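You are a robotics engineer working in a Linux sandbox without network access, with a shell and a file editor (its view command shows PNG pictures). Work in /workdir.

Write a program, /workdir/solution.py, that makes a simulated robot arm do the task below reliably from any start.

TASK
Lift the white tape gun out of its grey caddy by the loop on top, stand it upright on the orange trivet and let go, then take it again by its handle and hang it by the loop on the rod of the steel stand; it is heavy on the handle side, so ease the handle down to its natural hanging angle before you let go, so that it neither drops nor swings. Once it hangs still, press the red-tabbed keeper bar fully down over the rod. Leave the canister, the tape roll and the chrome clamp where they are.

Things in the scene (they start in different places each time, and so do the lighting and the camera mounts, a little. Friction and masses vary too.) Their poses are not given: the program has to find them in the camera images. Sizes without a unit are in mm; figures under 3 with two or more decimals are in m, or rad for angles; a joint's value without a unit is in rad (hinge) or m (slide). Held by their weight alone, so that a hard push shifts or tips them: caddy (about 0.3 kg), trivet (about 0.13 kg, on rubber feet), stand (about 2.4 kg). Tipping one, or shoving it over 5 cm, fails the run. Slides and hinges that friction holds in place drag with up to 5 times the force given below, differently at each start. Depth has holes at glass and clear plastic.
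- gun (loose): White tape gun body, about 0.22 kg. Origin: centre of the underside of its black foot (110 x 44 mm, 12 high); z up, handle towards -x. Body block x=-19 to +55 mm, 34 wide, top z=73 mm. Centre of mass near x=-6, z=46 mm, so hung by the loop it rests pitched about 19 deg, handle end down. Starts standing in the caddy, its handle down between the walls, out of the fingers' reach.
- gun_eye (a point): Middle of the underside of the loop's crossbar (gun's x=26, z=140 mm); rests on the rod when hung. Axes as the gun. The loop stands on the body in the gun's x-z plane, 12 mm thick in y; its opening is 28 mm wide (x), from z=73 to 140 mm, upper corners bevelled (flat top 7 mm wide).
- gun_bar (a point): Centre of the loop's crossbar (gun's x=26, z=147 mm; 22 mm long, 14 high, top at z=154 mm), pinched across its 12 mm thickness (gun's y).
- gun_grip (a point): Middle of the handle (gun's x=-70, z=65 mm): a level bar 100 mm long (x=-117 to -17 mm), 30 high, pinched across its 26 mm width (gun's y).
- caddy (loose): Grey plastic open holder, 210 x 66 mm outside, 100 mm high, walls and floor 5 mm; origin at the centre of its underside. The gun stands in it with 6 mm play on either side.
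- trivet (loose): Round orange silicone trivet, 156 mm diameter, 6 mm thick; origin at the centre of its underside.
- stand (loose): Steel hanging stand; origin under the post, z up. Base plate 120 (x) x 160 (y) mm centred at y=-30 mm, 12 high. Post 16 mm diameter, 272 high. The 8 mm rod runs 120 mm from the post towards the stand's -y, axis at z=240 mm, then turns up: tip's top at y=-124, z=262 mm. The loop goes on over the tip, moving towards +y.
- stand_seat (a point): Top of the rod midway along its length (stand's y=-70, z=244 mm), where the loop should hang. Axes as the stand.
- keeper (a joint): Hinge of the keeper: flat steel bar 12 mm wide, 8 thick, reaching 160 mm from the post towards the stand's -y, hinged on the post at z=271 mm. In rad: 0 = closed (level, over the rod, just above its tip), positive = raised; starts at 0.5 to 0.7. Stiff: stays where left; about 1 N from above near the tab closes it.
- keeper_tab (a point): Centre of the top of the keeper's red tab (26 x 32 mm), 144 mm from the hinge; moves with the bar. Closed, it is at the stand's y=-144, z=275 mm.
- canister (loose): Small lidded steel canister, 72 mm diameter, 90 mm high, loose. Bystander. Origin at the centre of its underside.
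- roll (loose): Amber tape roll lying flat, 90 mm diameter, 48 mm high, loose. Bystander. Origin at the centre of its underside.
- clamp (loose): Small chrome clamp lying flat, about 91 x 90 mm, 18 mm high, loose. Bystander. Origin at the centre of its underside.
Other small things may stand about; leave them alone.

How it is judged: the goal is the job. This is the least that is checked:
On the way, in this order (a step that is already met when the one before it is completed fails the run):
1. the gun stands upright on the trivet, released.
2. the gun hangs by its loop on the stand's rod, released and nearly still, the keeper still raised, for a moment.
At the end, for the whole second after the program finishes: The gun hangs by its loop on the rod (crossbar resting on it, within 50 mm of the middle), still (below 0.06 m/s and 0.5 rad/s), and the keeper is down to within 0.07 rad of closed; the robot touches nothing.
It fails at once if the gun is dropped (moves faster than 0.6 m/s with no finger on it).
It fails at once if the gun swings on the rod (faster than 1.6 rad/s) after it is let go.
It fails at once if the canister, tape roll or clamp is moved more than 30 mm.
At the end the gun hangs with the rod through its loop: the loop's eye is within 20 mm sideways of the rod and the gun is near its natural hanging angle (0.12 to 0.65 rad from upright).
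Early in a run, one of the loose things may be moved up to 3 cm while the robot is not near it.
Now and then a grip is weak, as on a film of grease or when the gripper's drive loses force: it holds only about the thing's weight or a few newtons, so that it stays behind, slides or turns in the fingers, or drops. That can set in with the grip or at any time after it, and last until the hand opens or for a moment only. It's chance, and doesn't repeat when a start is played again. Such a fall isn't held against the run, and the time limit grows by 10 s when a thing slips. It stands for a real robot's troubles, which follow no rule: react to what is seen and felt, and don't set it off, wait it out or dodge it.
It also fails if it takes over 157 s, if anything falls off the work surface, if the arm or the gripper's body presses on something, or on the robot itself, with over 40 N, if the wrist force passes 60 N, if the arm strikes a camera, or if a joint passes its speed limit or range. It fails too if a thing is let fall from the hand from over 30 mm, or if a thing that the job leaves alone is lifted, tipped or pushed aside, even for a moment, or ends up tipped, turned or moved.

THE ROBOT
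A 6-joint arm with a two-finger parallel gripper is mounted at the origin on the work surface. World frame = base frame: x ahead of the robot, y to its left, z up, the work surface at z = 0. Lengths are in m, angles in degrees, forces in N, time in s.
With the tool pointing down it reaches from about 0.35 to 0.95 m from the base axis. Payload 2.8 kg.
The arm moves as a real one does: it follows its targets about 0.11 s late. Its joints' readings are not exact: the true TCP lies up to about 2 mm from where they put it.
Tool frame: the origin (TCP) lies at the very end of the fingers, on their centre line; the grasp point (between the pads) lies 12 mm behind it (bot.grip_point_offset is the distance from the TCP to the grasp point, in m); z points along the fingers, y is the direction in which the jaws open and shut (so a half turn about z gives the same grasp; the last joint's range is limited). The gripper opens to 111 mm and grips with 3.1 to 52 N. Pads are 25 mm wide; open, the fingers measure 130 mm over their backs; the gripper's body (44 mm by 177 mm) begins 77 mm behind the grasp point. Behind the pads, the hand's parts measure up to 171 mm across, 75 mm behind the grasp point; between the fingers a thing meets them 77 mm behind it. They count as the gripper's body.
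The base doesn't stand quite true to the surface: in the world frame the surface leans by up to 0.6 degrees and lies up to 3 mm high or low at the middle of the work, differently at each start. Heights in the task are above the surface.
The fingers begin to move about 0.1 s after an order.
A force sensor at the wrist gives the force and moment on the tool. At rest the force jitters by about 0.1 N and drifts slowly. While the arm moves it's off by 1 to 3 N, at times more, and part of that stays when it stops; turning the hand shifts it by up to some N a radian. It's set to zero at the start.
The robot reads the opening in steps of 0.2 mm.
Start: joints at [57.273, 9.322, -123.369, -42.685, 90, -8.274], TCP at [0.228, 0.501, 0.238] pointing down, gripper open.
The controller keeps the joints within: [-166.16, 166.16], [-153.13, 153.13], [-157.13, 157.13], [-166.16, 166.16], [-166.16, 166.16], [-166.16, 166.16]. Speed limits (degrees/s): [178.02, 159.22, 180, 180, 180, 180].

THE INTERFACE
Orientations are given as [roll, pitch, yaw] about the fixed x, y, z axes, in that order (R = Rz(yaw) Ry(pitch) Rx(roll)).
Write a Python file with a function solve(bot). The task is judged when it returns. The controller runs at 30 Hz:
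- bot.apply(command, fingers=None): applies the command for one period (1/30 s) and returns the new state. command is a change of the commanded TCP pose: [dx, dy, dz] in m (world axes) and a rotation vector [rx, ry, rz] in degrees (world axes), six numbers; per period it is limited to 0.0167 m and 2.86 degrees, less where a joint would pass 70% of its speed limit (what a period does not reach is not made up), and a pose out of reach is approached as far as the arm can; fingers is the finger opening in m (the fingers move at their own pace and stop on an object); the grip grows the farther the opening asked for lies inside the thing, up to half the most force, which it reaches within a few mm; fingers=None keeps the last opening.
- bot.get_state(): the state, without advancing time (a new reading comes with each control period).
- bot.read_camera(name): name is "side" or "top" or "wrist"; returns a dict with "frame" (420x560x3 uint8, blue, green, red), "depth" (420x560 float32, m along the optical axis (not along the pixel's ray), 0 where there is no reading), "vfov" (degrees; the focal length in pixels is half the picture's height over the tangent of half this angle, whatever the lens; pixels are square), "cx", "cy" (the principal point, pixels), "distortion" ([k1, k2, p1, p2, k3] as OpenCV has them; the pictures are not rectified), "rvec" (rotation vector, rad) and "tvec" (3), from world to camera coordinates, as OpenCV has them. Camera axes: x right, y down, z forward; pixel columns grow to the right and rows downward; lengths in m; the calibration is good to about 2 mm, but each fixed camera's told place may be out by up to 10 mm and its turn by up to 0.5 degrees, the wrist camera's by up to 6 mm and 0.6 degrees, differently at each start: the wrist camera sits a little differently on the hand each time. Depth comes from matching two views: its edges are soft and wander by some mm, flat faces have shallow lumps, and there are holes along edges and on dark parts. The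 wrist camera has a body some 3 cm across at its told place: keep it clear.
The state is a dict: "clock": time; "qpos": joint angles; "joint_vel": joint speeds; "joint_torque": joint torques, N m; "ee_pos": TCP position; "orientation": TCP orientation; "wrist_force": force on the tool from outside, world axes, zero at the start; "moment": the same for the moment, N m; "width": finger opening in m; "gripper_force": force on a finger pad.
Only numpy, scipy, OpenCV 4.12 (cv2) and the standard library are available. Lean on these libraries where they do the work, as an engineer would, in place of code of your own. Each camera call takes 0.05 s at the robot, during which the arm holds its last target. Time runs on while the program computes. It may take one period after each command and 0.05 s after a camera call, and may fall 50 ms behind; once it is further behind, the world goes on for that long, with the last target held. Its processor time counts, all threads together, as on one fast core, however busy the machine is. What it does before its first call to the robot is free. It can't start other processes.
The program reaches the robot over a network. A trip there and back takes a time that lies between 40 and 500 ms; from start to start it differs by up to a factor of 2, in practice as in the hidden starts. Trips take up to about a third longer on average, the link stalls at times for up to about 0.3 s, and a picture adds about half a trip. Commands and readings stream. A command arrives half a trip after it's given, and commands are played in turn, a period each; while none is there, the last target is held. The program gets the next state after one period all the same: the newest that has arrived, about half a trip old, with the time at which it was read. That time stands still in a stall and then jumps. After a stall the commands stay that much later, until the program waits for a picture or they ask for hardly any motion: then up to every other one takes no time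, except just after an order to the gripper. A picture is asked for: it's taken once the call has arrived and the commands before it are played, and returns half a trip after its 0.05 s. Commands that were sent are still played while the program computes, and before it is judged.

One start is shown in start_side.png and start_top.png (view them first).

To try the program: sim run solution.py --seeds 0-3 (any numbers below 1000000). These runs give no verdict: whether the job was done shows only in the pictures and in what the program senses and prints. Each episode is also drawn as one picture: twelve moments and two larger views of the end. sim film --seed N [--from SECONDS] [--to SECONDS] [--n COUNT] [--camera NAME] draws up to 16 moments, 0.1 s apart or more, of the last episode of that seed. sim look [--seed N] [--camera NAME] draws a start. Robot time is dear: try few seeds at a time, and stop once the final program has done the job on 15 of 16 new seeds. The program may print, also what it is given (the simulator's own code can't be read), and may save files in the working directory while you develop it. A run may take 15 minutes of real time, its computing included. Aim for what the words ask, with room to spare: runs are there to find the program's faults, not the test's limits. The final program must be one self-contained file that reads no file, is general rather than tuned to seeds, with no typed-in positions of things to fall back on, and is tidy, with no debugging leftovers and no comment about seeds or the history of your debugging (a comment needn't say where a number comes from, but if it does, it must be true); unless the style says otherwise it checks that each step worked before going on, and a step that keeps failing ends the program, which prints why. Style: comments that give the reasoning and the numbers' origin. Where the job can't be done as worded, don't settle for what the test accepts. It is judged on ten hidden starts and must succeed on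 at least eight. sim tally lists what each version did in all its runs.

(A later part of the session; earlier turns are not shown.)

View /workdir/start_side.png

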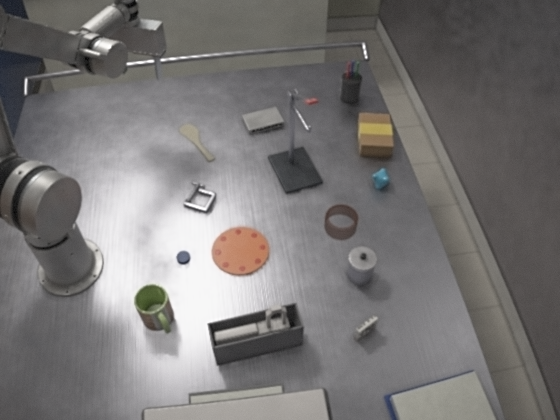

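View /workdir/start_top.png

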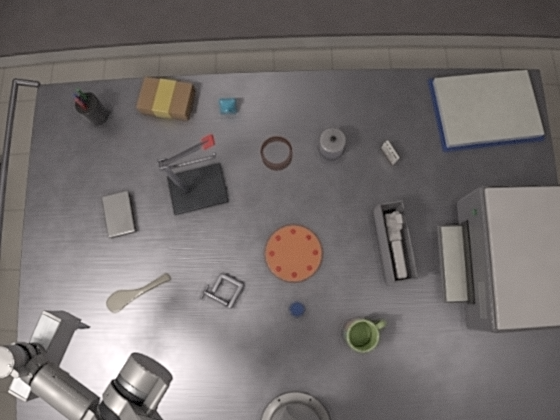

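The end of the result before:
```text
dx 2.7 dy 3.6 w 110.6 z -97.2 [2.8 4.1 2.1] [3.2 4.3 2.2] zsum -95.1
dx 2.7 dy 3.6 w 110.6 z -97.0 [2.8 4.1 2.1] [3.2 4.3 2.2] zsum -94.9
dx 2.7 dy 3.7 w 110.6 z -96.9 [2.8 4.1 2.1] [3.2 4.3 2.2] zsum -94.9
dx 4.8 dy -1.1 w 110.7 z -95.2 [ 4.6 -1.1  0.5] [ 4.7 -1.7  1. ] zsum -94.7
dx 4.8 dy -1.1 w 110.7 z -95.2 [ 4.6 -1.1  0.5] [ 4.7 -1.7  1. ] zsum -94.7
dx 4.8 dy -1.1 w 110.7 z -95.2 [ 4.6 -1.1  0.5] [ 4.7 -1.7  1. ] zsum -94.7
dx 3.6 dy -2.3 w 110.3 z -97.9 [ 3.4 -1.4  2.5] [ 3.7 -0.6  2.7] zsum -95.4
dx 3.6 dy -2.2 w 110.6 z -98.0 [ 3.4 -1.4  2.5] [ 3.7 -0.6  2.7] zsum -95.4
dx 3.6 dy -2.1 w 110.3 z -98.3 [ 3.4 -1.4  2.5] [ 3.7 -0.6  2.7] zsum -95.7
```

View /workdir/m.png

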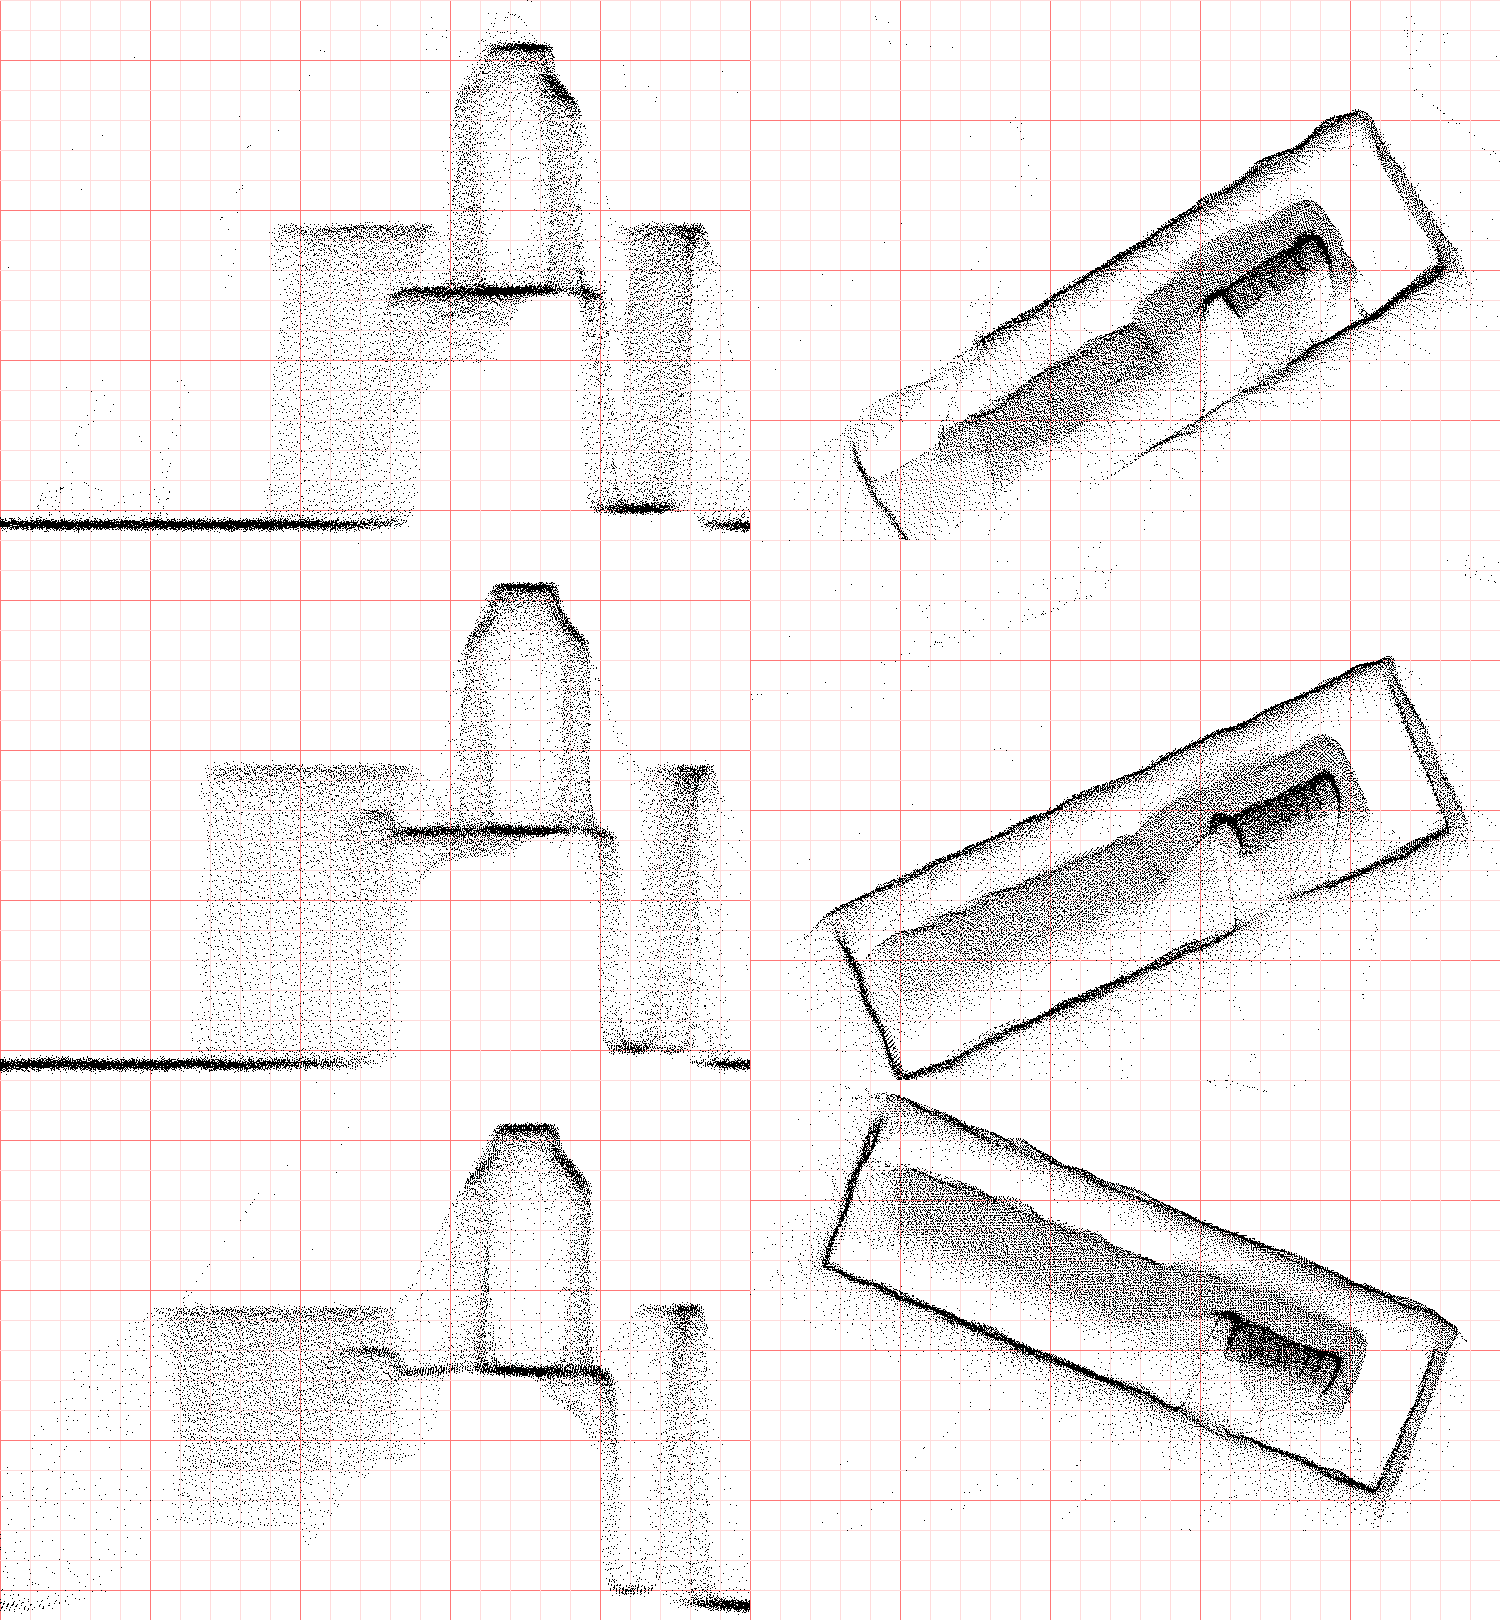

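```bash
cd /workdir; cat > solution.py <<'E'
"""Take the tape gun from its caddy to the trivet, hang it on the stand, close the keeper.

The fixed cameras (10 mm off) only say where to look. Whatever is touched is measured just
before with the wrist camera, by fitting its known shape to the depth picture. After every
release the gun is found afresh and the next step is chosen from where it really is, so the
same loop does the job and recovers from slips.

Poses are 4x4 matrices. Lengths are in m and angles in degrees, except that shapes are written
in mm. Sizes are those of the task description unless a comment says otherwise.
"""
import cv2
import numpy as np
from scipy.optimize import least_squares
from scipy.spatial.transform import Rotation

inv = np.linalg.inv
norm = np.linalg.norm


class Failure(Exception):
    """The job cannot go on."""


class Setback(Exception):
    """A step did not work, but can be tried again."""


class Dropped(Setback):
    """The gun is no longer between the fingers."""


# ---------------------------------------------------------------- poses and shapes

def mm(*values):
    return np.array(values, float) / 1000


def frame(position=(0, 0, 0), roll=0.0, pitch=0.0, yaw=0.0):
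    pose = np.eye(4)
    pose[:3, :3] = Rotation.from_euler("xyz", (roll, pitch, yaw), degrees=True).as_matrix()
    pose[:3, 3] = position
    return pose


def turned_about(point, rotvec):
    """The motion that turns by a rotation vector (degrees) about a point."""
    motion = np.eye(4)
    motion[:3, :3] = Rotation.from_rotvec(rotvec, degrees=True).as_matrix()
    motion[:3, 3] = point - motion[:3, :3] @ point
    return motion


def transform(pose, points):
    return points @ pose[:3, :3].T + pose[:3, 3]


def raised(pose, height):
    return frame((0, 0, height)) @ pose


def heading(vector):
    return np.degrees(np.arctan2(vector[1], vector[0]))


def lean(pose):
    """Angle between a pose's z axis and the vertical."""
    return np.degrees(np.arccos(np.clip(pose[2, 2], -1, 1)))


def wrapped(angle):
    return (angle + 180) % 360 - 180


def pointing_down(position, yaw=0.0, tilt=0.0):
    """Tool pose with the camera side towards `yaw` and the wrist leaning back from it by `tilt`."""
    return frame(position, 180, -tilt, yaw)


def box(x, y, z):
    """Part of a Shape, from three (low, high) ranges in mm."""
    low, high = mm(x, y, z).T
    return frame((low + high) / 2), (high - low) / 2, 0.0


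def strut(start, end, half_width=0, half_depth=0, radius=0):
    """Part of a Shape: a square or round bar between two points, in mm."""
    start, end = mm(start, end)
    along = end - start
    slope = np.degrees(np.arccos(along[2] / norm(along)))
    return (frame((start + end) / 2, 0, slope, heading(along)),
            np.append(mm(half_width, half_depth), norm(along) / 2), radius / 1000)


class Shape:
    """A union of rounded boxes."""

    def __init__(self, *parts):
        poses, halves, radii = zip(*parts)
        self.poses = np.array(poses)
        self.halves = np.array(halves)[:, None]
        self.radii = np.array(radii)[:, None]

    def distance(self, points, pose=np.eye(4)):
        """Signed distance of points from the surface of the shape placed at `pose`."""
        parts = pose @ self.poses
        excess = np.abs((points - parts[:, None, :3, 3]) @ parts[:, :3, :3]) - self.halves
        signed = norm(np.maximum(excess, 0), axis=2) + np.minimum(excess.max(axis=2), 0)
        return (signed - self.radii).min(axis=0)

    def skin(self, low, high):
        """The points of a 3 mm grid (corners in mm) that lie just under the surface."""
        axes = [np.arange(a, b, 3) / 1000 for a, b in zip(low, high)]
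        grid = np.stack(np.meshgrid(*axes), axis=-1).reshape(-1, 3)
        return grid[np.abs(self.distance(grid) + 0.0014) < 0.0015]


# The loop's legs and bevels are about 9 mm thick (measured in wrist depth pictures).
GUN = Shape(box((-55, 55), (-22, 22), (0, 12)),          # foot
            box((-19, 55), (-17, 17), (12, 73)),         # body
            box((-117, -17), (-13, 13), (50, 80)),       # handle
            box((3, 12), (-6, 6), (73, 132)), box((40, 49), (-6, 6), (73, 132)),
            strut((7, 0, 130), (19, 0, 143), 4.5, 6), strut((45, 0, 130), (33, 0, 143), 4.5, 6),
            box((15, 37), (-6, 6), (140, 154)))          # crossbar
GUN_SKIN = GUN.skin((-116, -21, 1), (56, 22, 155))
GUN_MIDDLE = mm(-6, 0, 65)

STAND = Shape(strut((0, 0, 12), (0, 0, 264), radius=8),            # post
              strut((0, 0, 240), (0, -120, 240), radius=4),        # rod
              strut((0, -120, 240), (0, -124, 258), radius=4))     # upturned tip
STAND_SKIN = STAND.skin((-9, -129, 150), (10, 10, 263))
HINGE = frame(mm(0, 0, 271))
KEEPER = Shape(box((-6, 6), (-160, -15), (-4, 4)), box((-13, 13), (-160, -128), (-4, 4)))
TAB = mm(0, -144, 4)                                     # in the keeper's frame, from the hinge
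TRIVET_RADIUS = 0.078


def hand_shape(opening):
    """Envelope of the hand in the tool frame. The wrist's 50 mm radius is a generous guess."""
    inner = opening * 500
    return Shape(box((-13, 13), (inner, inner + 10), (-88, 0)),
                 box((-13, 13), (-inner - 10, -inner), (-88, 0)),
                 box((-22, 22), (-89, 89), (-150, -85)),
                 strut((65, -6, -160), (65, -6, -165), radius=21),  # camera, with its 6 mm of play
                 strut((0, 0, -180), (0, 0, -280), radius=50))


# ---------------------------------------------------------------- the arm

RATE = 30
JOINT_RANGE = np.array([166.16, 153.13, 157.13, 166.16, 166.16, 166.16])
JOINT_SPEED = np.array([178.02, 159.22, 180, 180, 180, 180])
# Link lengths, fitted to logged joint angles and TCP poses.
SHOULDER, UPPER_ARM, FOREARM, WRIST, TOOL, SIDE_OFFSET = 0.2974, 0.4162, 0.3506, 0.2192, 0.2319, 0.0792
TOOL_AXES = np.array([[0, -1, 0], [0, 0, -1], [1, 0, 0]])


def joint_angles(poses):
    """Inverse kinematics, in the elbow-up posture that the arm starts in. NaN if out of reach."""
    poses = np.reshape(poses, (-1, 4, 4))
    x, y, z = (poses[:, :3, 3] - TOOL * poses[:, :3, 2]).T
    with np.errstate(invalid="ignore"):
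        radial = np.sqrt(np.maximum(x ** 2 + y ** 2 - SIDE_OFFSET ** 2, 0))
        q1 = np.arctan2(y, x) - np.arctan2(SIDE_OFFSET, radial)
        wrist = Rotation.from_euler("z", -q1[:, None]) * Rotation.from_matrix(poses[:, :3, :3] @ TOOL_AXES.T)
        slope, q5, minus_q6 = wrist.as_euler("YZY").T
        out, up = radial - WRIST * np.sin(slope), z - SHOULDER - WRIST * np.cos(slope)
        bend = np.arccos((out ** 2 + up ** 2 - UPPER_ARM ** 2 - FOREARM ** 2) / (2 * UPPER_ARM * FOREARM))
    q2 = np.arctan2(out, up) - np.arctan2(FOREARM * np.sin(bend), UPPER_ARM + FOREARM * np.cos(bend))
    return wrapped(np.degrees(np.column_stack([q1, q2, -bend, slope - q2 - bend, q5, -minus_q6])))


def reachable(poses, margin=3.0):
    return bool(np.all(np.abs(joint_angles(poses)) < JOINT_RANGE - margin))


def between(start, end, count):
    """Poses along a straight move, without its start. The hand spins the way its last joint can."""
    share = np.arange(1, count + 1) / count
    first, last = (Rotation.from_matrix(p[:3, :3]).as_euler("xyz", degrees=True) for p in (start, end))
    change = wrapped(last - first)
    q_first, q_last = joint_angles([start, end])
    spin = (q_last[0] - q_last[5]) - (q_first[0] - q_first[5])     # yaw is about q1 - q6
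    if abs(spin - change[2]) > 180:
        change[2] += 360 * np.sign(spin)
    poses = np.tile(np.eye(4), (count, 1, 1))
    poses[:, :3, :3] = Rotation.from_euler("xyz", first + np.outer(share, change), degrees=True).as_matrix()
    poses[:, :3, 3] = start[:3, 3] + np.outer(share, end[:3, 3] - start[:3, 3])
    return poses


class Arm:
    """Streams smooth moves, and keeps track of the commanded pose, which the robot does not report."""

    def __init__(self, bot):
        self.bot = bot
        self.state = bot.get_state()
        self.target = self.measured()
        self.opening = self.state["width"]
        self.held_width = None       # set while the gun is gripped

    def measured(self):
        return frame(self.state["ee_pos"], *self.state["orientation"])

    def step(self, pose):
        turn = Rotation.from_matrix(pose[:3, :3] @ self.target[:3, :3].T).as_rotvec(degrees=True)
        self.state = self.bot.apply(np.append(pose[:3, 3] - self.target[:3, 3], turn), self.opening)
        self.target = pose
        if self.held_width and self.state["width"] < self.held_width / 2:
            self.held_width = None
            raise Dropped("the gun slipped out of the fingers")

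    def wait(self, seconds):
        for _ in range(round(seconds * RATE)):
            self.step(self.target)

    def settle(self):
        """Wait until the readings, which are up to a network trip late, show the move as done."""
        for _ in range(round(1.5 * RATE)):
            self.step(self.target)
            if norm(self.state["ee_pos"] - self.target[:3, 3]) < 0.0006 and norm(self.state["joint_vel"]) < 1.5:
                return

    def move(self, *waypoints, speed=0.3, limit=25.0):
        """Pass through the waypoints. A change of wrist force over `limit` is a collision: back off."""
        path = [self.target]
        for waypoint in waypoints:
            path.extend(between(path[-1], waypoint, max(2, 24 // len(waypoints))))
        path = np.array(path)
        if not reachable(path[1:], margin=0.5):
            raise Failure(f"the arm cannot reach {np.round(path[-1, :3, 3], 3)} from where it is")
        # Time per piece: the controller clips at 70% of a joint's speed and 86 degrees/s of the
        # tool, and what is clipped is lost, so stay at 55% and 75 degrees/s.
        turns = Rotation.from_matrix(path[:, :3, :3])
        turn = (turns[1:] * turns[:-1].inv()).as_rotvec(degrees=True)
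        shift = np.diff(path[:, :3, 3], axis=0)
        joint_time = (np.abs(np.diff(joint_angles(path), axis=0)) / (0.55 * JOINT_SPEED)).max(axis=1)
        times = np.max([norm(shift, axis=1) / speed, norm(turn, axis=1) / min(75, 450 * speed), joint_time], axis=0)
        times = np.append(0, np.cumsum(times + 1e-6))
        # Constant pace, smoothed by a 0.4 s window so that the gun is not jerked in the fingers.
        pace = np.convolve(np.ones(int(times[-1] * RATE) + 1), np.hanning(14)[1:-1])
        place = np.interp(np.cumsum(pace) / pace.sum() * times[-1], times, np.arange(len(path)))
        piece = np.minimum(place.astype(int), len(shift) - 1)
        part = (place - piece)[:, None]
        poses = path[piece]
        poses[:, :3, 3] += part * shift[piece]
        poses[:, :3, :3] = (Rotation.from_rotvec(part * turn[piece], degrees=True) * turns[piece]).as_matrix()
        start_force = self.state["wrist_force"]
        for count, pose in enumerate(poses):
            self.step(pose)
            if norm(self.state["wrist_force"] - start_force) > limit:
                # Retrace 0.8 s of the move: more than the readings can be behind the commands.
                for earlier in poses[max(count - 24, 0):count][::-1]:
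                    self.step(earlier)
                raise Setback("the hand ran into something")

    def touch_down(self, travel, force):
        """Creep down until the wrist feels `force` more from below. Returns whether it did.

        At 4 mm/s the arm goes under 3 mm too far before the touch is reported; the target is
        then taken back to where the touch was read.
        """
        self.settle()
        readings = []
        for _ in range(5):
            self.step(self.target)
            readings.append(self.state["wrist_force"][2])
        creep = 0.004 / RATE
        steps = round(travel / creep)
        for count in range(steps + 20):
            self.step(raised(self.target, -creep if count < steps else 0))
            if self.state["wrist_force"][2] - np.mean(readings) > force:
                self.step(raised(self.target, max(self.state["ee_pos"][2] - self.target[2, 3], 0)))
                return True
        return False

    def grip(self, width):
        """Close with full force on a part of known width."""
        self.opening = max(width - 0.012, 0.0)
        widths = []
        for _ in range(3 * RATE):
            self.step(self.target)
            widths.append(self.state["width"])
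            if len(widths) > 6 and widths[-1] < width + 0.004 and np.ptp(widths[-6:]) < 0.0003:
                break
        if abs(widths[-1] - width) > 0.004:
            raise Setback(f"the fingers closed to {widths[-1] * 1000:.0f} mm instead of {width * 1000:.0f} mm")
        self.held_width = widths[-1]

    def slacken(self, opening, seconds):
        for self.opening in np.linspace(self.opening, opening, round(seconds * RATE)):
            self.step(self.target)

    def release(self, opening, seconds=0.5):
        """Let the grip fade first, so that the pads brake whatever settling is left, then open."""
        if self.held_width:
            width, self.held_width = self.held_width, None
            self.opening = max(self.opening, width - 0.005)
            self.slacken(width + 0.002, seconds)
        self.opening = opening
        self.wait(0.5)


# ---------------------------------------------------------------- seeing

class View:
    """A picture with its pixels placed in the world."""

    ray_cache = {}

    def __init__(self, name, picture, correction=np.eye(4)):
        self.depth = picture["depth"]
        self.hsv = cv2.cvtColor(picture["frame"], cv2.COLOR_BGR2HSV)
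        rows, columns = self.depth.shape
        focal = rows / 2 / np.tan(np.radians(picture["vfov"] / 2))
        self.lens = (np.array([[focal, 0, picture["cx"]], [0, focal, picture["cy"]], [0, 0, 1]]),
                     np.asarray(picture["distortion"], float))
        if name not in self.ray_cache:
            pixels = np.indices((columns, rows), dtype=float).T.reshape(-1, 1, 2)
            flat = cv2.undistortPoints(pixels, *self.lens).reshape(rows, columns, 2)
            self.ray_cache[name] = np.dstack([flat, np.ones((rows, columns))])
        self.rays = self.ray_cache[name]
        world_to_camera = frame(np.ravel(picture["tvec"]))
        world_to_camera[:3, :3] = Rotation.from_rotvec(np.ravel(picture["rvec"])).as_matrix()
        self.told = inv(world_to_camera)
        self.camera = self.told @ correction
        self.xyz = transform(self.camera, self.rays * self.depth[..., None])
        self.valid = self.depth > 0
        self.tool = None             # for the wrist camera: where the hand was

    def points(self):
        """Every other pixel, without those smeared across a depth edge (over 6% in 3 pixels)."""
        filled = np.where(self.valid, self.depth, cv2.medianBlur(self.depth, 3))
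        step = cv2.morphologyEx(filled, cv2.MORPH_GRADIENT, np.ones((3, 3), np.uint8))
        return self.xyz[::2, ::2][(self.valid & (step < 0.06 * self.depth))[::2, ::2]]

    def on_level(self, pixels, height):
        """Where the rays through (column, row) pixels meet a level plane."""
        rays = self.rays[pixels[:, 1], pixels[:, 0]] @ self.camera[:3, :3].T
        return self.camera[:3, 3] + rays * ((height - self.camera[2, 3]) / rays[:, 2:])

    def coloured(self, hue, spread):
        """Mask of saturated pixels near a hue (OpenCV's 0 to 180)."""
        off = np.abs((self.hsv[..., 0].astype(int) - hue + 90) % 180 - 90)
        return (off <= spread) & (self.hsv[..., 1] > 80) & (self.hsv[..., 2] > 40)

    def support(self, skin):
        """How many surface points the depth confirms, and their share among those not hidden."""
        local = transform(inv(self.camera), skin)
        local = local[norm(local[:, :2], axis=1) < local[:, 2]]
        if not len(local):
            return 0, 0.0
        pixels = cv2.projectPoints(local, np.zeros(3), np.zeros(3), *self.lens)[0][:, 0].round().astype(int)
        inside = np.all((pixels >= 0) & (pixels < self.depth.shape[::-1]), axis=1)
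        (column, row), expected = pixels[inside].T, local[inside, 2]
        nearest = cv2.erode(np.where(self.valid, self.depth, 9).astype(np.float32), np.ones((5, 5), np.uint8))
        confirmed = np.sum(np.abs(self.depth[row, column] - expected) < 0.005)
        seen_through = np.sum(self.valid[row, column] & (nearest[row, column] > expected + 0.008))
        return confirmed, confirmed / max(confirmed + seen_through, 1)


def mount_error(view, tool):
    """Shift (tool frame) of the wrist camera from its told place, from the open hand in its picture.

    The body's front face is at x = 22 mm, the pads are symmetric in y, and the body's outline
    is at z = -95 mm (measured after a calibration from many views, which this matches to 1 mm).
    """
    points, lens = transform(inv(tool), view.xyz), transform(inv(tool), view.camera[:3, 3])
    x, y, z = np.moveaxis(points, -1, 0)
    dx = 0.022 - np.median(x[view.valid & (z < -0.098) & (np.abs(y) < 0.035)])
    pads = view.valid & (np.abs(z + 0.025) < 0.015) & (np.abs(x + dx) < 0.007) & (np.abs(y) < 0.07)
    dy = -(np.median(y[pads & (y < 0)]) + np.median(y[pads & (y > 0)])) / 2
    columns = np.arange(220, 340)                                  # between the fingers
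    outline = (view.valid & (view.depth < 0.12))[:, columns].argmax(axis=0)
    sight = points[outline, columns] - lens
    dz = -0.095 - np.median(lens[2] + sight[:, 2] / sight[:, 0] * (0.022 - dx - lens[0]))
    error = np.array([dx, dy, dz])
    if not norm(error) < 0.012:
        raise Failure("the wrist camera does not show the hand where it should be")
    return error


def fit(shape, points, pose, free, pivot):
    """Refine a pose so that the shape's surface lies on the points near it.

    `free` picks among the shape's own x, y, z and turns about them (0 to 5) at `pivot`. The
    first pass reaches 24 mm; the second is at the depth noise and ignores neighbouring things.
    """
    def moved(values):
        change = np.zeros(6)
        change[free] = values
        return pose @ frame(change[:3] / 1000) @ turned_about(pivot, change[3:])

    for scale in (0.006, 0.0015):
        near = points[np.abs(shape.distance(points, pose)) < 4 * scale]
        if len(near) < 20:
            break
        near = near[::len(near) // 500 + 1]
        # The faint pull towards the start holds still whatever the points leave open.
        result = least_squares(lambda v: np.append(shape.distance(near, moved(v)) / scale, 0.03 * v),
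                               np.zeros(len(free)), loss="cauchy", max_nfev=15, ftol=1e-3)
        pose = moved(result.x)
    return pose


def around(points, centre, radius):
    return points[norm(points[:, :len(centre)] - centre, axis=1) < radius]


CELL = 0.005


def height_map(points, centre, half_cells):
    """Highest point in each cell of a square round `centre`; NaN where nothing was seen."""
    cells = np.round((points[:, :2] - centre[:2]) / CELL).astype(int) + half_cells
    inside = np.all((cells >= 0) & (cells <= 2 * half_cells), axis=1)
    heights = np.full((2 * half_cells + 1,) * 2, np.nan, np.float32)
    np.fmax.at(heights, tuple(cells[inside].T), points[inside, 2])
    return heights


def template(points, count):
    """What a thing looks like from above: samples of its top, and of the free rim round it."""
    heights = height_map(points, np.zeros(2), 30)
    covered = np.isfinite(heights).astype(np.uint8)
    rim = cv2.dilate(covered, np.ones((7, 7), np.uint8)) - cv2.dilate(covered, np.ones((5, 5), np.uint8))
    top = np.column_stack([(np.argwhere(covered) - 30) * CELL, heights[covered > 0]])
    rim = (np.argwhere(rim) - 30) * CELL
    pick = np.random.default_rng(0).permutation
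    return pick(top)[:count], pick(rim)[:count // 2]


def match(points, centre, radius, pattern, tolerance):
    """Best place of a template within `radius` of `centre`: its score (0 to 1) and level pose."""
    top, rim = pattern
    reach, border = round(radius / CELL), 32
    heights = height_map(points, centre, reach + border)
    heights = np.where(np.isnan(heights), cv2.dilate(np.nan_to_num(heights), np.ones((3, 3), np.uint8)), heights)
    windows = np.lib.stride_tricks.sliding_window_view(heights, (2 * reach + 1,) * 2)
    best = 0.0, np.eye(4)
    for yaw in range(0, 360, 10):
        spin = frame(yaw=yaw)[:2, :2]
        on_top, on_rim = (windows[tuple((np.round(p[:, :2] @ spin.T / CELL).astype(int) + border).T)]
                          for p in (top, rim))
        score = (0.75 * (np.abs(on_top - top[:, 2, None, None].astype(np.float32)) < tolerance).mean(axis=0)
                 + 0.25 * (on_rim < np.median(top[:, 2]) / 2).mean(axis=0))
        if score.max() > best[0]:
            cell = np.array(np.unravel_index(score.argmax(), score.shape)) - reach
            best = score.max(), frame(np.append(centre[:2] + cell * CELL, 0), yaw=yaw)
    return best


def resting(**angles):
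    """The gun turned so, centred over the origin and resting 4 mm up (between table and trivet)."""
    pose = frame(**angles) @ frame(-GUN_MIDDLE)
    pose = raised(pose, 0.004 - transform(pose, GUN_SKIN)[:, 2].min())
    return pose, template(transform(pose, GUN_SKIN), 80)


# Upright, on its nose, or on either side (on the foot's and the body's edges: 5 degrees past level).
RESTING = [resting(), resting(pitch=90), resting(roll=95), resting(roll=-95)]
# The fixed cameras blur caddy and gun into one block about 80 mm high.
CADDY = template(np.mgrid[-0.1:0.1:0.004, -0.03:0.03:0.004, 0.08:0.081:1].reshape(3, -1).T, 60)


def rough_caddy(top):
    points = top.xyz[top.valid]
    score, pose = match(points, np.array([0.6, 0.0]), 0.45, CADDY, 0.03)   # the whole area in front
    if score < 0.6:
        raise Failure("the caddy is not to be seen")
    return pose


def rough_tab(top, side):
    """The red spot that both fixed cameras see at the raised tab's height (343 to 367 mm)."""
    spots = []
    for view in (top, side):
        _, _, stats, centres = cv2.connectedComponentsWithStats(view.coloured(0, 7).astype(np.uint8))
        spots.append(centres[1:][stats[1:, cv2.CC_STAT_AREA] >= 6].round().astype(int))
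    pairs = [(norm(a - b), tuple(a)) for height in np.arange(0.33, 0.385, 0.005)
             for a in top.on_level(spots[0], height) for b in side.on_level(spots[1], height)]
    if not pairs or min(pairs)[0] > 0.03:
        raise Failure("the keeper's red tab is not to be seen")
    return np.array(min(pairs)[1])


def find_trivet(view, near=None):
    """Centre of the trivet's top, from a circle fitted to what is seen of its orange rim, or None."""
    height = view.xyz[..., 2]
    orange = view.coloured(6, 10) & ~(view.valid & (height > 0.03))
    if near is not None:
        orange &= norm(view.xyz[..., :2] - near[:2], axis=2) < TRIVET_RADIUS + 0.06
    orange = cv2.morphologyEx(orange.astype(np.uint8), cv2.MORPH_CLOSE, np.ones((5, 5), np.uint8))
    outlines = cv2.findContours(orange, cv2.RETR_EXTERNAL, cv2.CHAIN_APPROX_NONE)[0]
    if not outlines:
        return None
    if near is None:
        outlines = [max(outlines, key=cv2.contourArea)]
        orange = cv2.drawContours(np.zeros_like(orange), outlines, 0, 1, cv2.FILLED)
    level = np.median(height[(orange > 0) & view.valid])
    # An edge beside something high, or beside the picture's border, is not the trivet's own.
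    hiding = np.pad((view.valid & (height > 0.03))[1:-1, 1:-1], 1, constant_values=True)
    hiding = cv2.dilate(hiding.astype(np.uint8), np.ones((11, 11), np.uint8))
    pixels = np.vstack(outlines)[:, 0]
    rim = view.on_level(pixels[hiding[pixels[:, 1], pixels[:, 0]] == 0], level)[:, :2]
    if len(rim) < 50:
        return None
    result = least_squares(lambda c: norm(rim - c, axis=1) - TRIVET_RADIUS,
                           rim.mean(axis=0) if near is None else near[:2], loss="cauchy", f_scale=0.003)
    return np.append(result.x, level) if np.mean(np.abs(result.fun) < 0.004) > 0.5 else None


def best_gun(view, points, guesses, free):
    """Fit the gun from each guess and return the pose that the picture bears out best, or None."""
    best_count, best = 120, None            # 120 skin points are about 10 cm2 of surface
    for guess in guesses:
        pose = fit(GUN, around(points, transform(guess, GUN_MIDDLE), 0.15), guess, free, GUN_MIDDLE)
        count, share = view.support(transform(pose, GUN_SKIN))
        if share > 0.85 and count > best_count:
            best_count, best = count, pose
    return best


def keeper_pose(stand, angle):
    return stand @ HINGE @ frame(roll=-angle)


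# ---------------------------------------------------------------- the job

GRASP_DEPTH = 0.0115         # from the TCP back to the grasp point


class Grasp:
    """A way to hold the gun: the tool's pose in the gun's frame, the width gripped, the opening."""

    def __init__(self, point, width, opening, yaw=0.0, tilt=0.0):
        self.tool = pointing_down(point, yaw, tilt) @ frame((0, 0, GRASP_DEPTH))
        self.width, self.opening = width, opening


# 4 mm deeper than the crossbar's centre, so that the bevels add to the pads' hold against turning.
LOOP_GRASPS = [Grasp(mm(26, 0, 143), 0.012, 0.05, yaw) for yaw in (0, 180)]
# 12 mm nearer the centre of mass than the handle's middle, for a fifth less torque on the pads.
# The camera faces the loop, to see gun and rod together; leaning back keeps it 25 mm off the tab.
HANDLE_GRASP = Grasp(mm(-58, 0, 62), 0.026, 0.06, tilt=15)

# Hung, the 8 mm rod lies in the corner between the loop's flat top and its front bevel. The
# centre of mass is then below the rod at atan(33.5 / 90), a little over the 19 degrees given.
ROD_IN_LOOP = mm(27.5, 0, 136)
HANG_ANGLE = 20.0
# For threading, the tip (236 to 262 mm) is centred on the opening's straight part (73 to 130 mm).
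THREAD_IN_LOOP = mm(26, 0, 93)


class Job:
    def __init__(self, bot):
        self.bot, self.arm = bot, Arm(bot)
        top, side, wrist = (View(name, bot.read_camera(name)) for name in ("top", "side", "wrist"))
        self.mount = inv(self.arm.target) @ wrist.told             # as told, in the tool frame
        self.correction = frame(self.mount[:3, :3].T @ mount_error(wrist, self.arm.target))
        self.tab = rough_tab(top, side)
        self.trivet = find_trivet(top)
        if self.trivet is None:
            raise Failure("the trivet is not to be seen")
        self.caddy = rough_caddy(top)
        # The arm itself starts outside this circle round the trivet.
        clutter = around(top.xyz[top.valid], self.trivet[:2], 0.33)
        self.clutter = clutter[(clutter[:, 2] > 0.03) & (clutter[:, 2] < 0.39)]
        self.nearby = self.clutter[:0]                             # from the last look at the gun
        self.stand = self.keeper = None

    def say(self, text):
        print(f"{self.arm.state['clock']:6.1f} s  {text}")

    # ---- looking

    def look(self):
        """A wrist picture, and its points above the table that are not the hand's own."""
        self.arm.wait(0.2)                                         # the arm is 0.11 s behind
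        view = View("wrist", self.bot.read_camera("wrist"), self.correction)
        view.tool = view.told @ inv(self.mount)
        self.arm.wait(1 / RATE)
        points = view.points()
        points = points[points[:, 2] > 0.012]
        x, y, z = transform(inv(view.tool), points).T
        fingers = (np.abs(x) < 0.017) & (z < 0.008) & (np.abs(np.abs(y) - self.arm.state["width"] / 2 - 0.005) < 0.009)
        return view, points[~fingers & ~((x < 0.028) & (z < -0.06))]

    def viewpoint(self, target, distance, yaw, tilt=0.0):
        """Tool pose that puts `target` just above the picture's middle, clear of the fingers."""
        pose = pointing_down((0, 0, 0), yaw, tilt)
        return frame(target - transform(pose @ self.mount, np.array([0, -0.1, 1]) * distance)) @ pose

    def travel(self, goal):
        """Move the empty hand, at 0.2 m or more, and over the keeper when the way passes near it."""
        here = self.arm.target
        post = self.tab if self.stand is None else self.stand[:3, 3]
        way = np.linspace(here[:2, 3], goal[:2, 3], 20)
        near_stand = min(norm(way - spot[:2], axis=1).min() for spot in (self.tab, post)) < 0.13
        height = 0.42 if near_stand else 0.2
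        ends = [raised(pose, max(height - pose[2, 3], 0)) for pose in (here, goal)]
        if not reachable(between(*ends, 20)):                      # too near the base: swing wide
            middle = between(*ends, 2)[0]
            middle[:2, 3] *= 0.5 / norm(middle[:2, 3])
            ends.insert(1, middle)
        self.arm.move(*ends, goal)

    def survey_gun(self, near, radius):
        """Find the gun, however it lies, within `radius` of `near`."""
        self.arm.opening = 0.11
        for distance in (0.4, 0.48):
            target = np.append(near[:2], 0.05)
            self.travel(self.viewpoint(target, distance, heading(near)))
            view, points = self.look()
            matches = [(*match(points, near, radius, pattern, 0.012), rest) for rest, pattern in RESTING]
            matches.sort(key=lambda found: -found[0])
            guesses = [place @ rest for score, place, rest in matches if score > matches[0][0] - 0.15]
            gun = best_gun(view, points, guesses, [0, 1, 2, 3, 4, 5])
            if gun is not None:
                self.note_surroundings(view, points, gun)
                return gun
            radius += 0.08
        raise Failure("the gun is not to be found")

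    def note_surroundings(self, view, points, gun):
        self.nearby = points[(GUN.distance(points, gun) > 0.012) & (points[:, 2] > 0.02)][::3]
        trivet = find_trivet(view, self.trivet)
        if trivet is not None:
            self.trivet = trivet

    def gun_in_hand(self, view, points, grasp):
        """The gun's pose in the tool frame. Flat pads let it only slide, or turn about their axis."""
        pinch = transform(grasp.tool, np.array([0, 0, -GRASP_DEPTH]))
        for turns in ((0,), (-18, 18, 36, 54, 72, 90)):
            guesses = [view.tool @ inv(grasp.tool) @ turned_about(pinch, (0, turn, 0)) for turn in turns]
            gun = best_gun(view, points, guesses, [0, 1, 2, 4])
            if gun is not None:
                return inv(view.tool) @ gun
        raise Setback("the gun is not to be made out in the hand")

    def fit_stand(self, view, points, stand):
        """Refine the stand's pose on the rod and the post just under it, where precision counts."""
        points = around(points, transform(stand, mm(0, -70, 240)), 0.15)
        stand = fit(STAND, points[points[:, 2] < stand[2, 3] + 0.26], stand, [0, 1, 2, 5], mm(0, -70, 240))
        count, share = view.support(transform(stand, STAND_SKIN))
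        return stand if count > 40 and share > 0.8 else None

    def survey_stand(self):
        """Measure stand and keeper from the robot's side, where the keeper does not hide the rod."""
        self.arm.opening = 0.11
        for _ in range(3):
            if self.stand is None:
                pose = self.viewpoint(self.tab - (0, 0, 0.07), 0.36, heading(self.tab), 35)
            else:
                pose = self.viewpoint(transform(self.stand, mm(0, -70, 270)), 0.3, self.hang_yaw(), 35)
            self.travel(pose)
            view, points = self.look()
            red = view.xyz[view.coloured(0, 7) & view.valid]
            red = around(red[red[:, 2] > 0.25], self.tab[:2], 0.1)
            if len(red) < 50:
                continue
            self.tab = np.median(red, axis=0)
            stand = self.stand
            if stand is None:
                post = around(points[np.abs(points[:, 2] - 0.2) < 0.025], self.tab[:2], 0.16)
                if len(post) < 10:
                    continue
                post = np.median(post, axis=0) * (1, 1, 0)
                stand = frame(post, yaw=heading(self.tab - post) + 90)
            self.stand = self.fit_stand(view, points, stand)
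            if self.stand is not None:
                _, along, up = transform(inv(self.stand @ HINGE), self.tab)
                keeper = keeper_pose(self.stand, np.degrees(np.arctan2(up - TAB[2], -along)))
                keeper = inv(self.stand) @ fit(KEEPER, around(points, self.tab, 0.13), keeper, [3], np.zeros(3))
                self.keeper = np.degrees(np.arctan2(keeper[1, 2], keeper[2, 2]))
                return view, points
        raise Failure("the stand is not to be made out")

    # ---- planning

    def clearance(self, shape, poses, points):
        """Room round a shape over several poses. The nearest 3 points may be stray depth readings."""
        room = np.min([shape.distance(points, pose) for pose in poses], axis=0)
        return np.sort(np.append(room, [1.0] * 4))[3]

    def grasp_room(self, gun, grasp, obstacles):
        """Room for the hand on its way in to a grasp; negative if the arm cannot get there."""
        poses = [raised(gun @ grasp.tool, height) for height in (0, 0.06, 0.12)]
        return self.clearance(hand_shape(grasp.opening), poses, obstacles) if reachable(poses) else -1.0

    def spot_on_trivet(self, grasp):
        """Upright pose on the trivet, turned so that there is room to take the gun by the handle.

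        The handle may not point at the base (the elbow would pass its range) nor at the caddy.
        Of the turns that leave 30 mm of room, the one nearest the hanging direction is taken.
        """
        obstacles = around(np.vstack([self.clutter, self.nearby]), self.trivet[:2], 0.27)[::2]
        options = []
        for turn in range(-150, 151, 15):
            spot = frame(self.trivet, yaw=heading(self.trivet) + turn)
            if reachable([spot @ grasp.tool, raised(spot @ grasp.tool, 0.16)]):
                room = min(self.clearance(GUN, [spot], obstacles), self.grasp_room(spot, HANDLE_GRASP, obstacles))
                options.append((min(room, 0.03) - abs(turn) * 5e-5, spot))
        score, spot = max(options, key=lambda option: option[0], default=(-1, None))
        if score < 0:
            raise Failure("there is no room to stand the gun on the trivet")
        return spot

    def hang_yaw(self):
        """The gun hangs across the rod, its handle on the robot's side."""
        across = self.stand[:3, 0]
        return heading(across * np.sign(across @ self.stand[:3, 3]))

    def on_rod(self, y, point, pitch=0.0):
        """The gun's pose with its `point` on the rod's axis at the stand's y (mm), handle down by `pitch`."""
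        return frame(transform(self.stand, mm(0, y, 240)), 0, -pitch, self.hang_yaw()) @ frame(-point)

    def stands_on_trivet(self, gun):
        """The foot's corners are 59 mm from its centre, which leaves 19 mm on the trivet."""
        return lean(gun) < 5 and norm(gun[:2, 3] - self.trivet[:2]) < 0.019

    # ---- handling

    def take(self, gun, grasp):
        """Look again from close by, where the camera sees the gun best, then go in and grip."""
        self.travel(raised(gun @ grasp.tool, 0.06 if grasp in LOOP_GRASPS else 0.11))
        view, points = self.look()
        gun = best_gun(view, points, [gun], [0, 1, 2, 3, 4, 5])
        if gun is None:
            raise Setback("the gun is not where it was")
        if lean(gun) < 3:                                          # standing: any lean is noise
            gun = frame(transform(gun, GUN_MIDDLE), yaw=heading(gun[:, 0])) @ frame(-GUN_MIDDLE)
        self.arm.opening = grasp.opening
        self.arm.move(raised(gun @ grasp.tool, 0.04), speed=0.15)
        self.arm.move(gun @ grasp.tool, speed=0.08, limit=10)
        self.arm.grip(grasp.width)
        return gun

    def let_go(self, opening):
        self.arm.release(opening)
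        self.arm.move(raised(self.arm.target, 0.05), speed=0.15)

    def set_down(self, spot, held):
        """Stand the held gun on `spot`; if it has turned in the fingers, roll it back upright."""
        gun = self.arm.target @ held
        pitch = -np.degrees(np.arctan2(gun[2, 0], gun[2, 2]))      # positive: nose down
        if abs(pitch) < 6:
            self.arm.move(raised(spot, 0.03) @ inv(held), speed=0.2)
            self.arm.move(raised(spot, 0.004) @ inv(held), speed=0.06, limit=10)
        else:
            self.say(f"the gun has turned {pitch:.0f} degrees in the fingers")
            edge = mm(55 * np.sign(pitch), 0, 0)
            tool = spot @ turned_about(edge, (0, pitch, 0)) @ inv(held)
            self.arm.move(raised(tool, 0.03), speed=0.15)
            self.arm.move(raised(tool, 0.004), speed=0.06, limit=10)
            self.arm.touch_down(0.012, 0.8)
            self.roll_upright(transform(spot, edge), -pitch * spot[:3, 1])
        if not self.arm.touch_down(0.015, 2.5):
            self.say("no touch was felt where the gun should stand")

    def roll_upright(self, edge, rotvec):
        """Tip the gun onto its foot about the edge that is down, letting it swivel between the pads."""
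        self.arm.slacken(self.arm.held_width - 0.001, 0.3)
        tool = self.arm.target
        pinch = transform(tool, np.array([0, 0, -GRASP_DEPTH]))
        self.arm.move(*(frame(transform(turned_about(edge, rotvec * share), pinch) - pinch) @ tool
                        for share in np.linspace(0, 1, 13)[1:]), speed=0.07)

    def carry_to_trivet(self, gun):
        grasp = max(LOOP_GRASPS, key=lambda g: min(self.grasp_room(gun, g, self.nearby), 0.02))
        spot = self.spot_on_trivet(grasp)
        self.take(gun, grasp)
        # The caddy's 100 mm, and 45 mm more in case the gun slides and turns in the fingers.
        self.arm.move(raised(self.arm.target, 0.14), speed=0.15, limit=12)
        self.arm.move(raised(spot, 0.14) @ grasp.tool, speed=0.25)
        self.arm.move(raised(spot, 0.055) @ grasp.tool, speed=0.2)
        view, points = self.look()
        held = self.gun_in_hand(view, points, grasp)
        self.note_surroundings(view, points, view.tool @ held)
        self.set_down(frame(self.trivet, yaw=heading(spot[:, 0])), held)
        self.let_go(grasp.opening)

    def check_hold(self, view, points):
        """The gun's pose in the hand, provided that it is still held well enough to be hung."""
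        self.held = self.gun_in_hand(view, points, HANDLE_GRASP)
        if lean(HANDLE_GRASP.tool @ self.held) > 6:
            raise Setback("the gun turned in the fingers")
        return self.held

    def hang(self, gun):
        arm = self.arm
        gun = self.take(gun, HANDLE_GRASP)
        arm.move(raised(arm.target, 0.02), speed=0.08)
        held = self.check_hold(*self.look())
        # 26 mm short of the tip (y = -128 mm), the camera sees loop and rod in one picture.
        before_tip = self.on_rod(-160, THREAD_IN_LOOP)
        arm.move(raised(gun, before_tip[2, 3] - gun[2, 3]) @ inv(held), speed=0.2)
        arm.move(self.on_rod(-185, THREAD_IN_LOOP) @ inv(held), before_tip @ inv(held), speed=0.2)
        view, points = self.look()
        held = self.check_hold(view, points)
        stand = self.fit_stand(view, points[GUN.distance(points, view.tool @ held) > 0.008], self.stand)
        print("refit", None if stand is None else np.round(1000 * transform(inv(self.stand) @ stand, mm(0, -124, 240)), 1))
        if stand is not None:
            self.stand = stand
        arm.move(self.on_rod(-145, THREAD_IN_LOOP) @ inv(held), speed=0.06)
        # Slowly past the tip: about 7 N there would rock the stand.
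        arm.move(self.on_rod(-105, THREAD_IN_LOOP) @ inv(held), speed=0.035, limit=5)
        arm.move(self.on_rod(-70, ROD_IN_LOOP - mm(1.5, 0, 12)) @ inv(held), speed=0.08, limit=6)
        held = self.check_hold(*self.look())
        # Ease the handle down about the rod with the crossbar 4 mm clear, then seat it.
        arm.move(*(raised(self.on_rod(-70, ROD_IN_LOOP, pitch), 0.004) @ inv(held)
                   for pitch in np.linspace(0, HANG_ANGLE, 6)), speed=0.06, limit=8)
        if not arm.touch_down(0.012, 1.5):
            raise Setback("the rod was not felt under the crossbar")
        arm.release(HANDLE_GRASP.opening, seconds=1.5)
        arm.move(arm.target @ frame((0, 0, -0.07)), speed=0.1)

    def hanging_gun(self, view, points):
        """The gun's pose if it hangs on the rod, else None."""
        gun = best_gun(view, points, [self.on_rod(y, ROD_IN_LOOP, HANG_ANGLE) for y in (-70, -100)], [0, 1, 2, 3, 4, 5])
        if gun is not None:
            x, y, z = transform(inv(self.stand) @ gun, ROD_IN_LOOP) * 1000
            print("hung", x, y, z, lean(gun))
            if np.hypot(x, z - 240) < 10 and -120 < y < -20:
                return gun
        return None

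    def close_keeper(self):
        """Press the tab with the shut fingertips, the hand turning with the keeper so that they don't slide."""
        arm = self.arm

        def on_tab(angle, gap=0.0):
            yaw = self.hang_yaw() - heading(self.stand[:, 0])
            return keeper_pose(self.stand, angle) @ pointing_down(TAB + (0, 0, gap), yaw)

        arm.opening = 0.0
        self.travel(on_tab(self.keeper, 0.05))
        arm.move(on_tab(self.keeper, 0.008), speed=0.1)
        # The hinge drags with up to 5 N. Stop 5 mm short, and find the end stop by feel.
        arm.move(*(on_tab(angle) for angle in np.linspace(self.keeper, 2, 8)), speed=0.05, limit=15)
        arm.touch_down(0.01, 7)
        arm.move(on_tab(0, 0.06), speed=0.1)

    def run(self):
        self.travel(self.viewpoint(self.trivet, 0.42, heading(self.trivet)))
        gun = self.survey_gun(self.caddy[:3, 3], 0.08)
        self.say(f"gun at {np.round(gun[:3, 3], 4)} {heading(gun[:, 0]):.1f} {lean(gun):.1f}")
        self.carry_to_trivet(gun)
        gun = self.survey_gun(self.trivet, 0.06)
        self.say(f"gun at {np.round(gun[:3, 3], 4)} {heading(gun[:, 0]):.1f} {lean(gun):.1f} {self.trivet}")
        self.survey_stand()
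        self.say(f"stand {np.round(self.stand[:3, 3], 4)} {heading(self.stand[:, 0]):.1f} {self.keeper:.1f}")
        self.hang(gun)
        self.say("released")
        view, points = self.survey_stand()
        self.say(f"stand {np.round(self.stand[:3, 3], 4)} {heading(self.stand[:, 0]):.1f} {self.keeper:.1f}")
        self.hanging_gun(view, points)
        self.close_keeper()
        view, points = self.survey_stand()
        self.say(f"stand {np.round(self.stand[:3, 3], 4)} {heading(self.stand[:, 0]):.1f} {self.keeper:.1f}")
        self.hanging_gun(view, points)


def solve(bot):
    try:
        Job(bot).run()
    except (Failure, Setback) as reason:
        print(f"Stopped: {reason}.")
E
cat > mkdev.sh <<'E'
#!/bin/bash
# solution + recorder (+ optional test overrides) -> dev.py
cat solution.py rec.py $1 > dev.py
E
chmod +x mkdev.sh
cat > rec.py <<'E'

import pickle, time, traceback
class Rec:
    def __init__(s,b): s.b=b; s.log=[]; s.pics=[]; s.grip_point_offset=b.grip_point_offset
    def get_state(s): return s.b.get_state()
    def apply(s,c,f=None):
        st=s.b.apply(c,f); s.log.append((st,np.array(c),f)); return st
    def read_camera(s,n):
        p=s.b.read_camera(n); s.pics.append((n,p,s.b.get_state())); return p
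_solve=solve
def solve(bot):
    r=Rec(bot)
    try: _solve(r)
    except Exception: print(traceback.format_exc())
    fn="/workdir/data/r_%d.pkl"%(time.time()*100); print(fn)
    pickle.dump((r.log,r.pics),open(fn,"wb"))
E
cat > t1.py <<'E'
import time,pickle,glob
t=time.time()
from solution import *
print('import',time.time()-t)
for f in sorted(glob.glob('data/p_*')):
    d=pickle.load(open(f,'rb')); top,side=View('top',d['top']),View('side',d['side'])
    t=time.time();print(rough_tab(top,side),find_trivet(top),time.time()-t)
    t=time.time();c=rough_caddy(top);print(c[:3,3],heading(c[:,0]),time.time()-t)
for f in sorted(glob.glob('data/q_*')):
    D=pickle.load(open(f,'rb')); V={v[0]:v for v in D['views']}
    s=V['start'][2]; tool=frame(s['ee_pos'],*s['orientation']); w=View('wrist',V['start'][1]); mount=inv(tool)@w.told
    e=mount_error(w,tool); corr=frame(mount[:3,:3].T@e); print(e, np.abs(joint_angles(tool)-s['qpos']).max())
    top=View('top',D['top']);c=rough_caddy(top); tr=find_trivet(top); print(tr,[find_trivet(View('wrist',V[k][1],corr),tr) for k in('tr0','tr90','g0')])
    for k in ('g0','g1','g90'):
        v=View('wrist',V[k][1],corr); P=v.points(); P=P[(P[:,2]>0.012)&(P[:,2]<0.19)]
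        t=time.time(); M=[(*match(P,c[:3,3],0.08,p,0.012),r) for r,p in RESTING]; t1=time.time()-t
        M.sort(key=lambda m:-m[0]); g=best_gun(v,P,[M[0][1]@M[0][2]],[0,1,2,3,4,5])
        print(k,np.round([m[0] for m in M],2),None if g is None else (transform(g,mm(26,0,147)).round(4),round(heading(g[:,0]),1),round(lean(g),1),v.support(transform(g,GUN_SKIN))),round(t1,2),round(time.time()-t,2))
    for k in ('st45','st25','st60'):
        v=View('wrist',V[k][1],corr); P=v.points()
        red=v.xyz[v.coloured(0,7)&v.valid]; tab=np.median(red[red[:,2]>0.25],0)
        post=np.median(around(P[abs(P[:,2]-0.2)<0.025],tab[:2],0.16),0)*(1,1,0)
        st=Job.fit_stand(None,v,P,frame(post,yaw=heading(tab-post)+90)); print(k,None if st is None else(transform(st,mm(0,-120,240)).round(4),st[:3,3].round(4),round(heading(st[:,0]),1),v.support(transform(st,STAND_SKIN))))
E
python3 t1.py
```

```text
import 0.9095940589904785
[0.61543408 0.16138264 0.33      ] [ 0.4957474  -0.02294096  0.0083348 ] 0.020333528518676758
[ 0.49  -0.225  0.   ] -149.99999999999997 0.46990013122558594
[0.62927303 0.18560748 0.355     ] [0.50941157 0.02620858 0.01682002] 0.018795490264892578
[ 0.425 -0.435  0.   ] 180.0 0.3445930480957031
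[0.00266267 0.00364495 0.0022287 ] 0.006955049942988012
[ 0.4957474  -0.02294096  0.0083348 ] [array([ 0.49513713, -0.05509721,  0.00516138]), array([ 0.49466049, -0.05636435,  0.00564893]), array([ 0.49596905, -0.05548557,  0.00616473])]
g0 [0.62 0.46 0.31 0.31] (array([ 0.5497, -0.2182,  0.1507]), np.float64(20.1), np.float64(0.6), (np.int64(900), np.float64(0.9750812567713976))) 0.06 0.14
g1 [0.58 0.47 0.31 0.31] (array([ 0.5513, -0.2179,  0.1504]), np.float64(20.5), np.float64(0.5), (np.int64(873), np.float64(0.9909194097616345))) 0.06 0.14
g90 [0.6  0.51 0.3  0.29] None 0.06 0.13
st45 (array([0.6142, 0.1536, 0.242 ]), array([0.6347, 0.2718, 0.002 ]), np.float64(-9.8), (np.int64(130), np.float64(0.9558823529411765)))
st25 None
st60 (array([0.6135, 0.1537, 0.2367]), array([ 0.6349,  0.2718, -0.0033]), np.float64(-10.2), (np.int64(199), np.float64(0.9128440366972477)))
[ 0.00483295 -0.00113322  0.00017454] 0.006955076268582161
[0.49136484 0.00726413 0.01072847] [array([0.48276307, 0.00618985, 0.00550045]), array([0.48293134, 0.00719572, 0.00548902]), array([0.48482481, 0.00304644, 0.00478346])]
g0 [0.57 0.47 0.45 0.42] (array([ 0.5293, -0.3167,  0.149 ]), np.float64(-18.6), np.float64(0.8), (np.int64(834), np.float64(0.9144736842105263))) 0.06 0.13
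g1 [0.6  0.5  0.44 0.36] (array([ 0.5299, -0.3149,  0.1487]), np.float64(-26.9), np.float64(1.0), (np.int64(783), np.float64(0.8928164196123147))) 0.07 0.13
g90 [0.56 0.51 0.46 0.45] None 0.07 0.14
st45 None
st25 None
st60 (array([0.607 , 0.1836, 0.2396]), array([ 6.196e-01,  3.030e-01, -4.000e-04]), np.float64(-6.0), (np.int64(175), np.float64(0.875)))
[ 0.00357913 -0.00228508  0.00295337] 0.006954981483900724
[0.50941157 0.02620858 0.01682002] [array([0.51317057, 0.04093227, 0.00829771]), array([0.51111841, 0.03908826, 0.00784153]), array([0.51235028, 0.04128264, 0.01143848])]
g0 [0.45 0.44 0.39 0.29] None 0.06 0.13
g1 [0.47 0.43 0.38 0.31] None 0.06 0.13
g90 [0.45 0.4  0.38 0.28] (array([ 0.5043, -0.4072,  0.0388]), np.float64(-26.0), np.float64(91.0), (np.int64(259), np.float64(0.9151943462897526))) 0.06 0.15
st45 None
st25 (array([0.6159, 0.1852, 0.2413]), array([0.6005, 0.3042, 0.0013]), np.float64(7.4), (np.int64(86), np.float64(0.8269230769230769)))
st60 (array([0.6155, 0.1844, 0.2417]), array([0.6004, 0.3034, 0.0017]), np.float64(7.3), (np.int64(196), np.float64(0.8711111111111111)))
```

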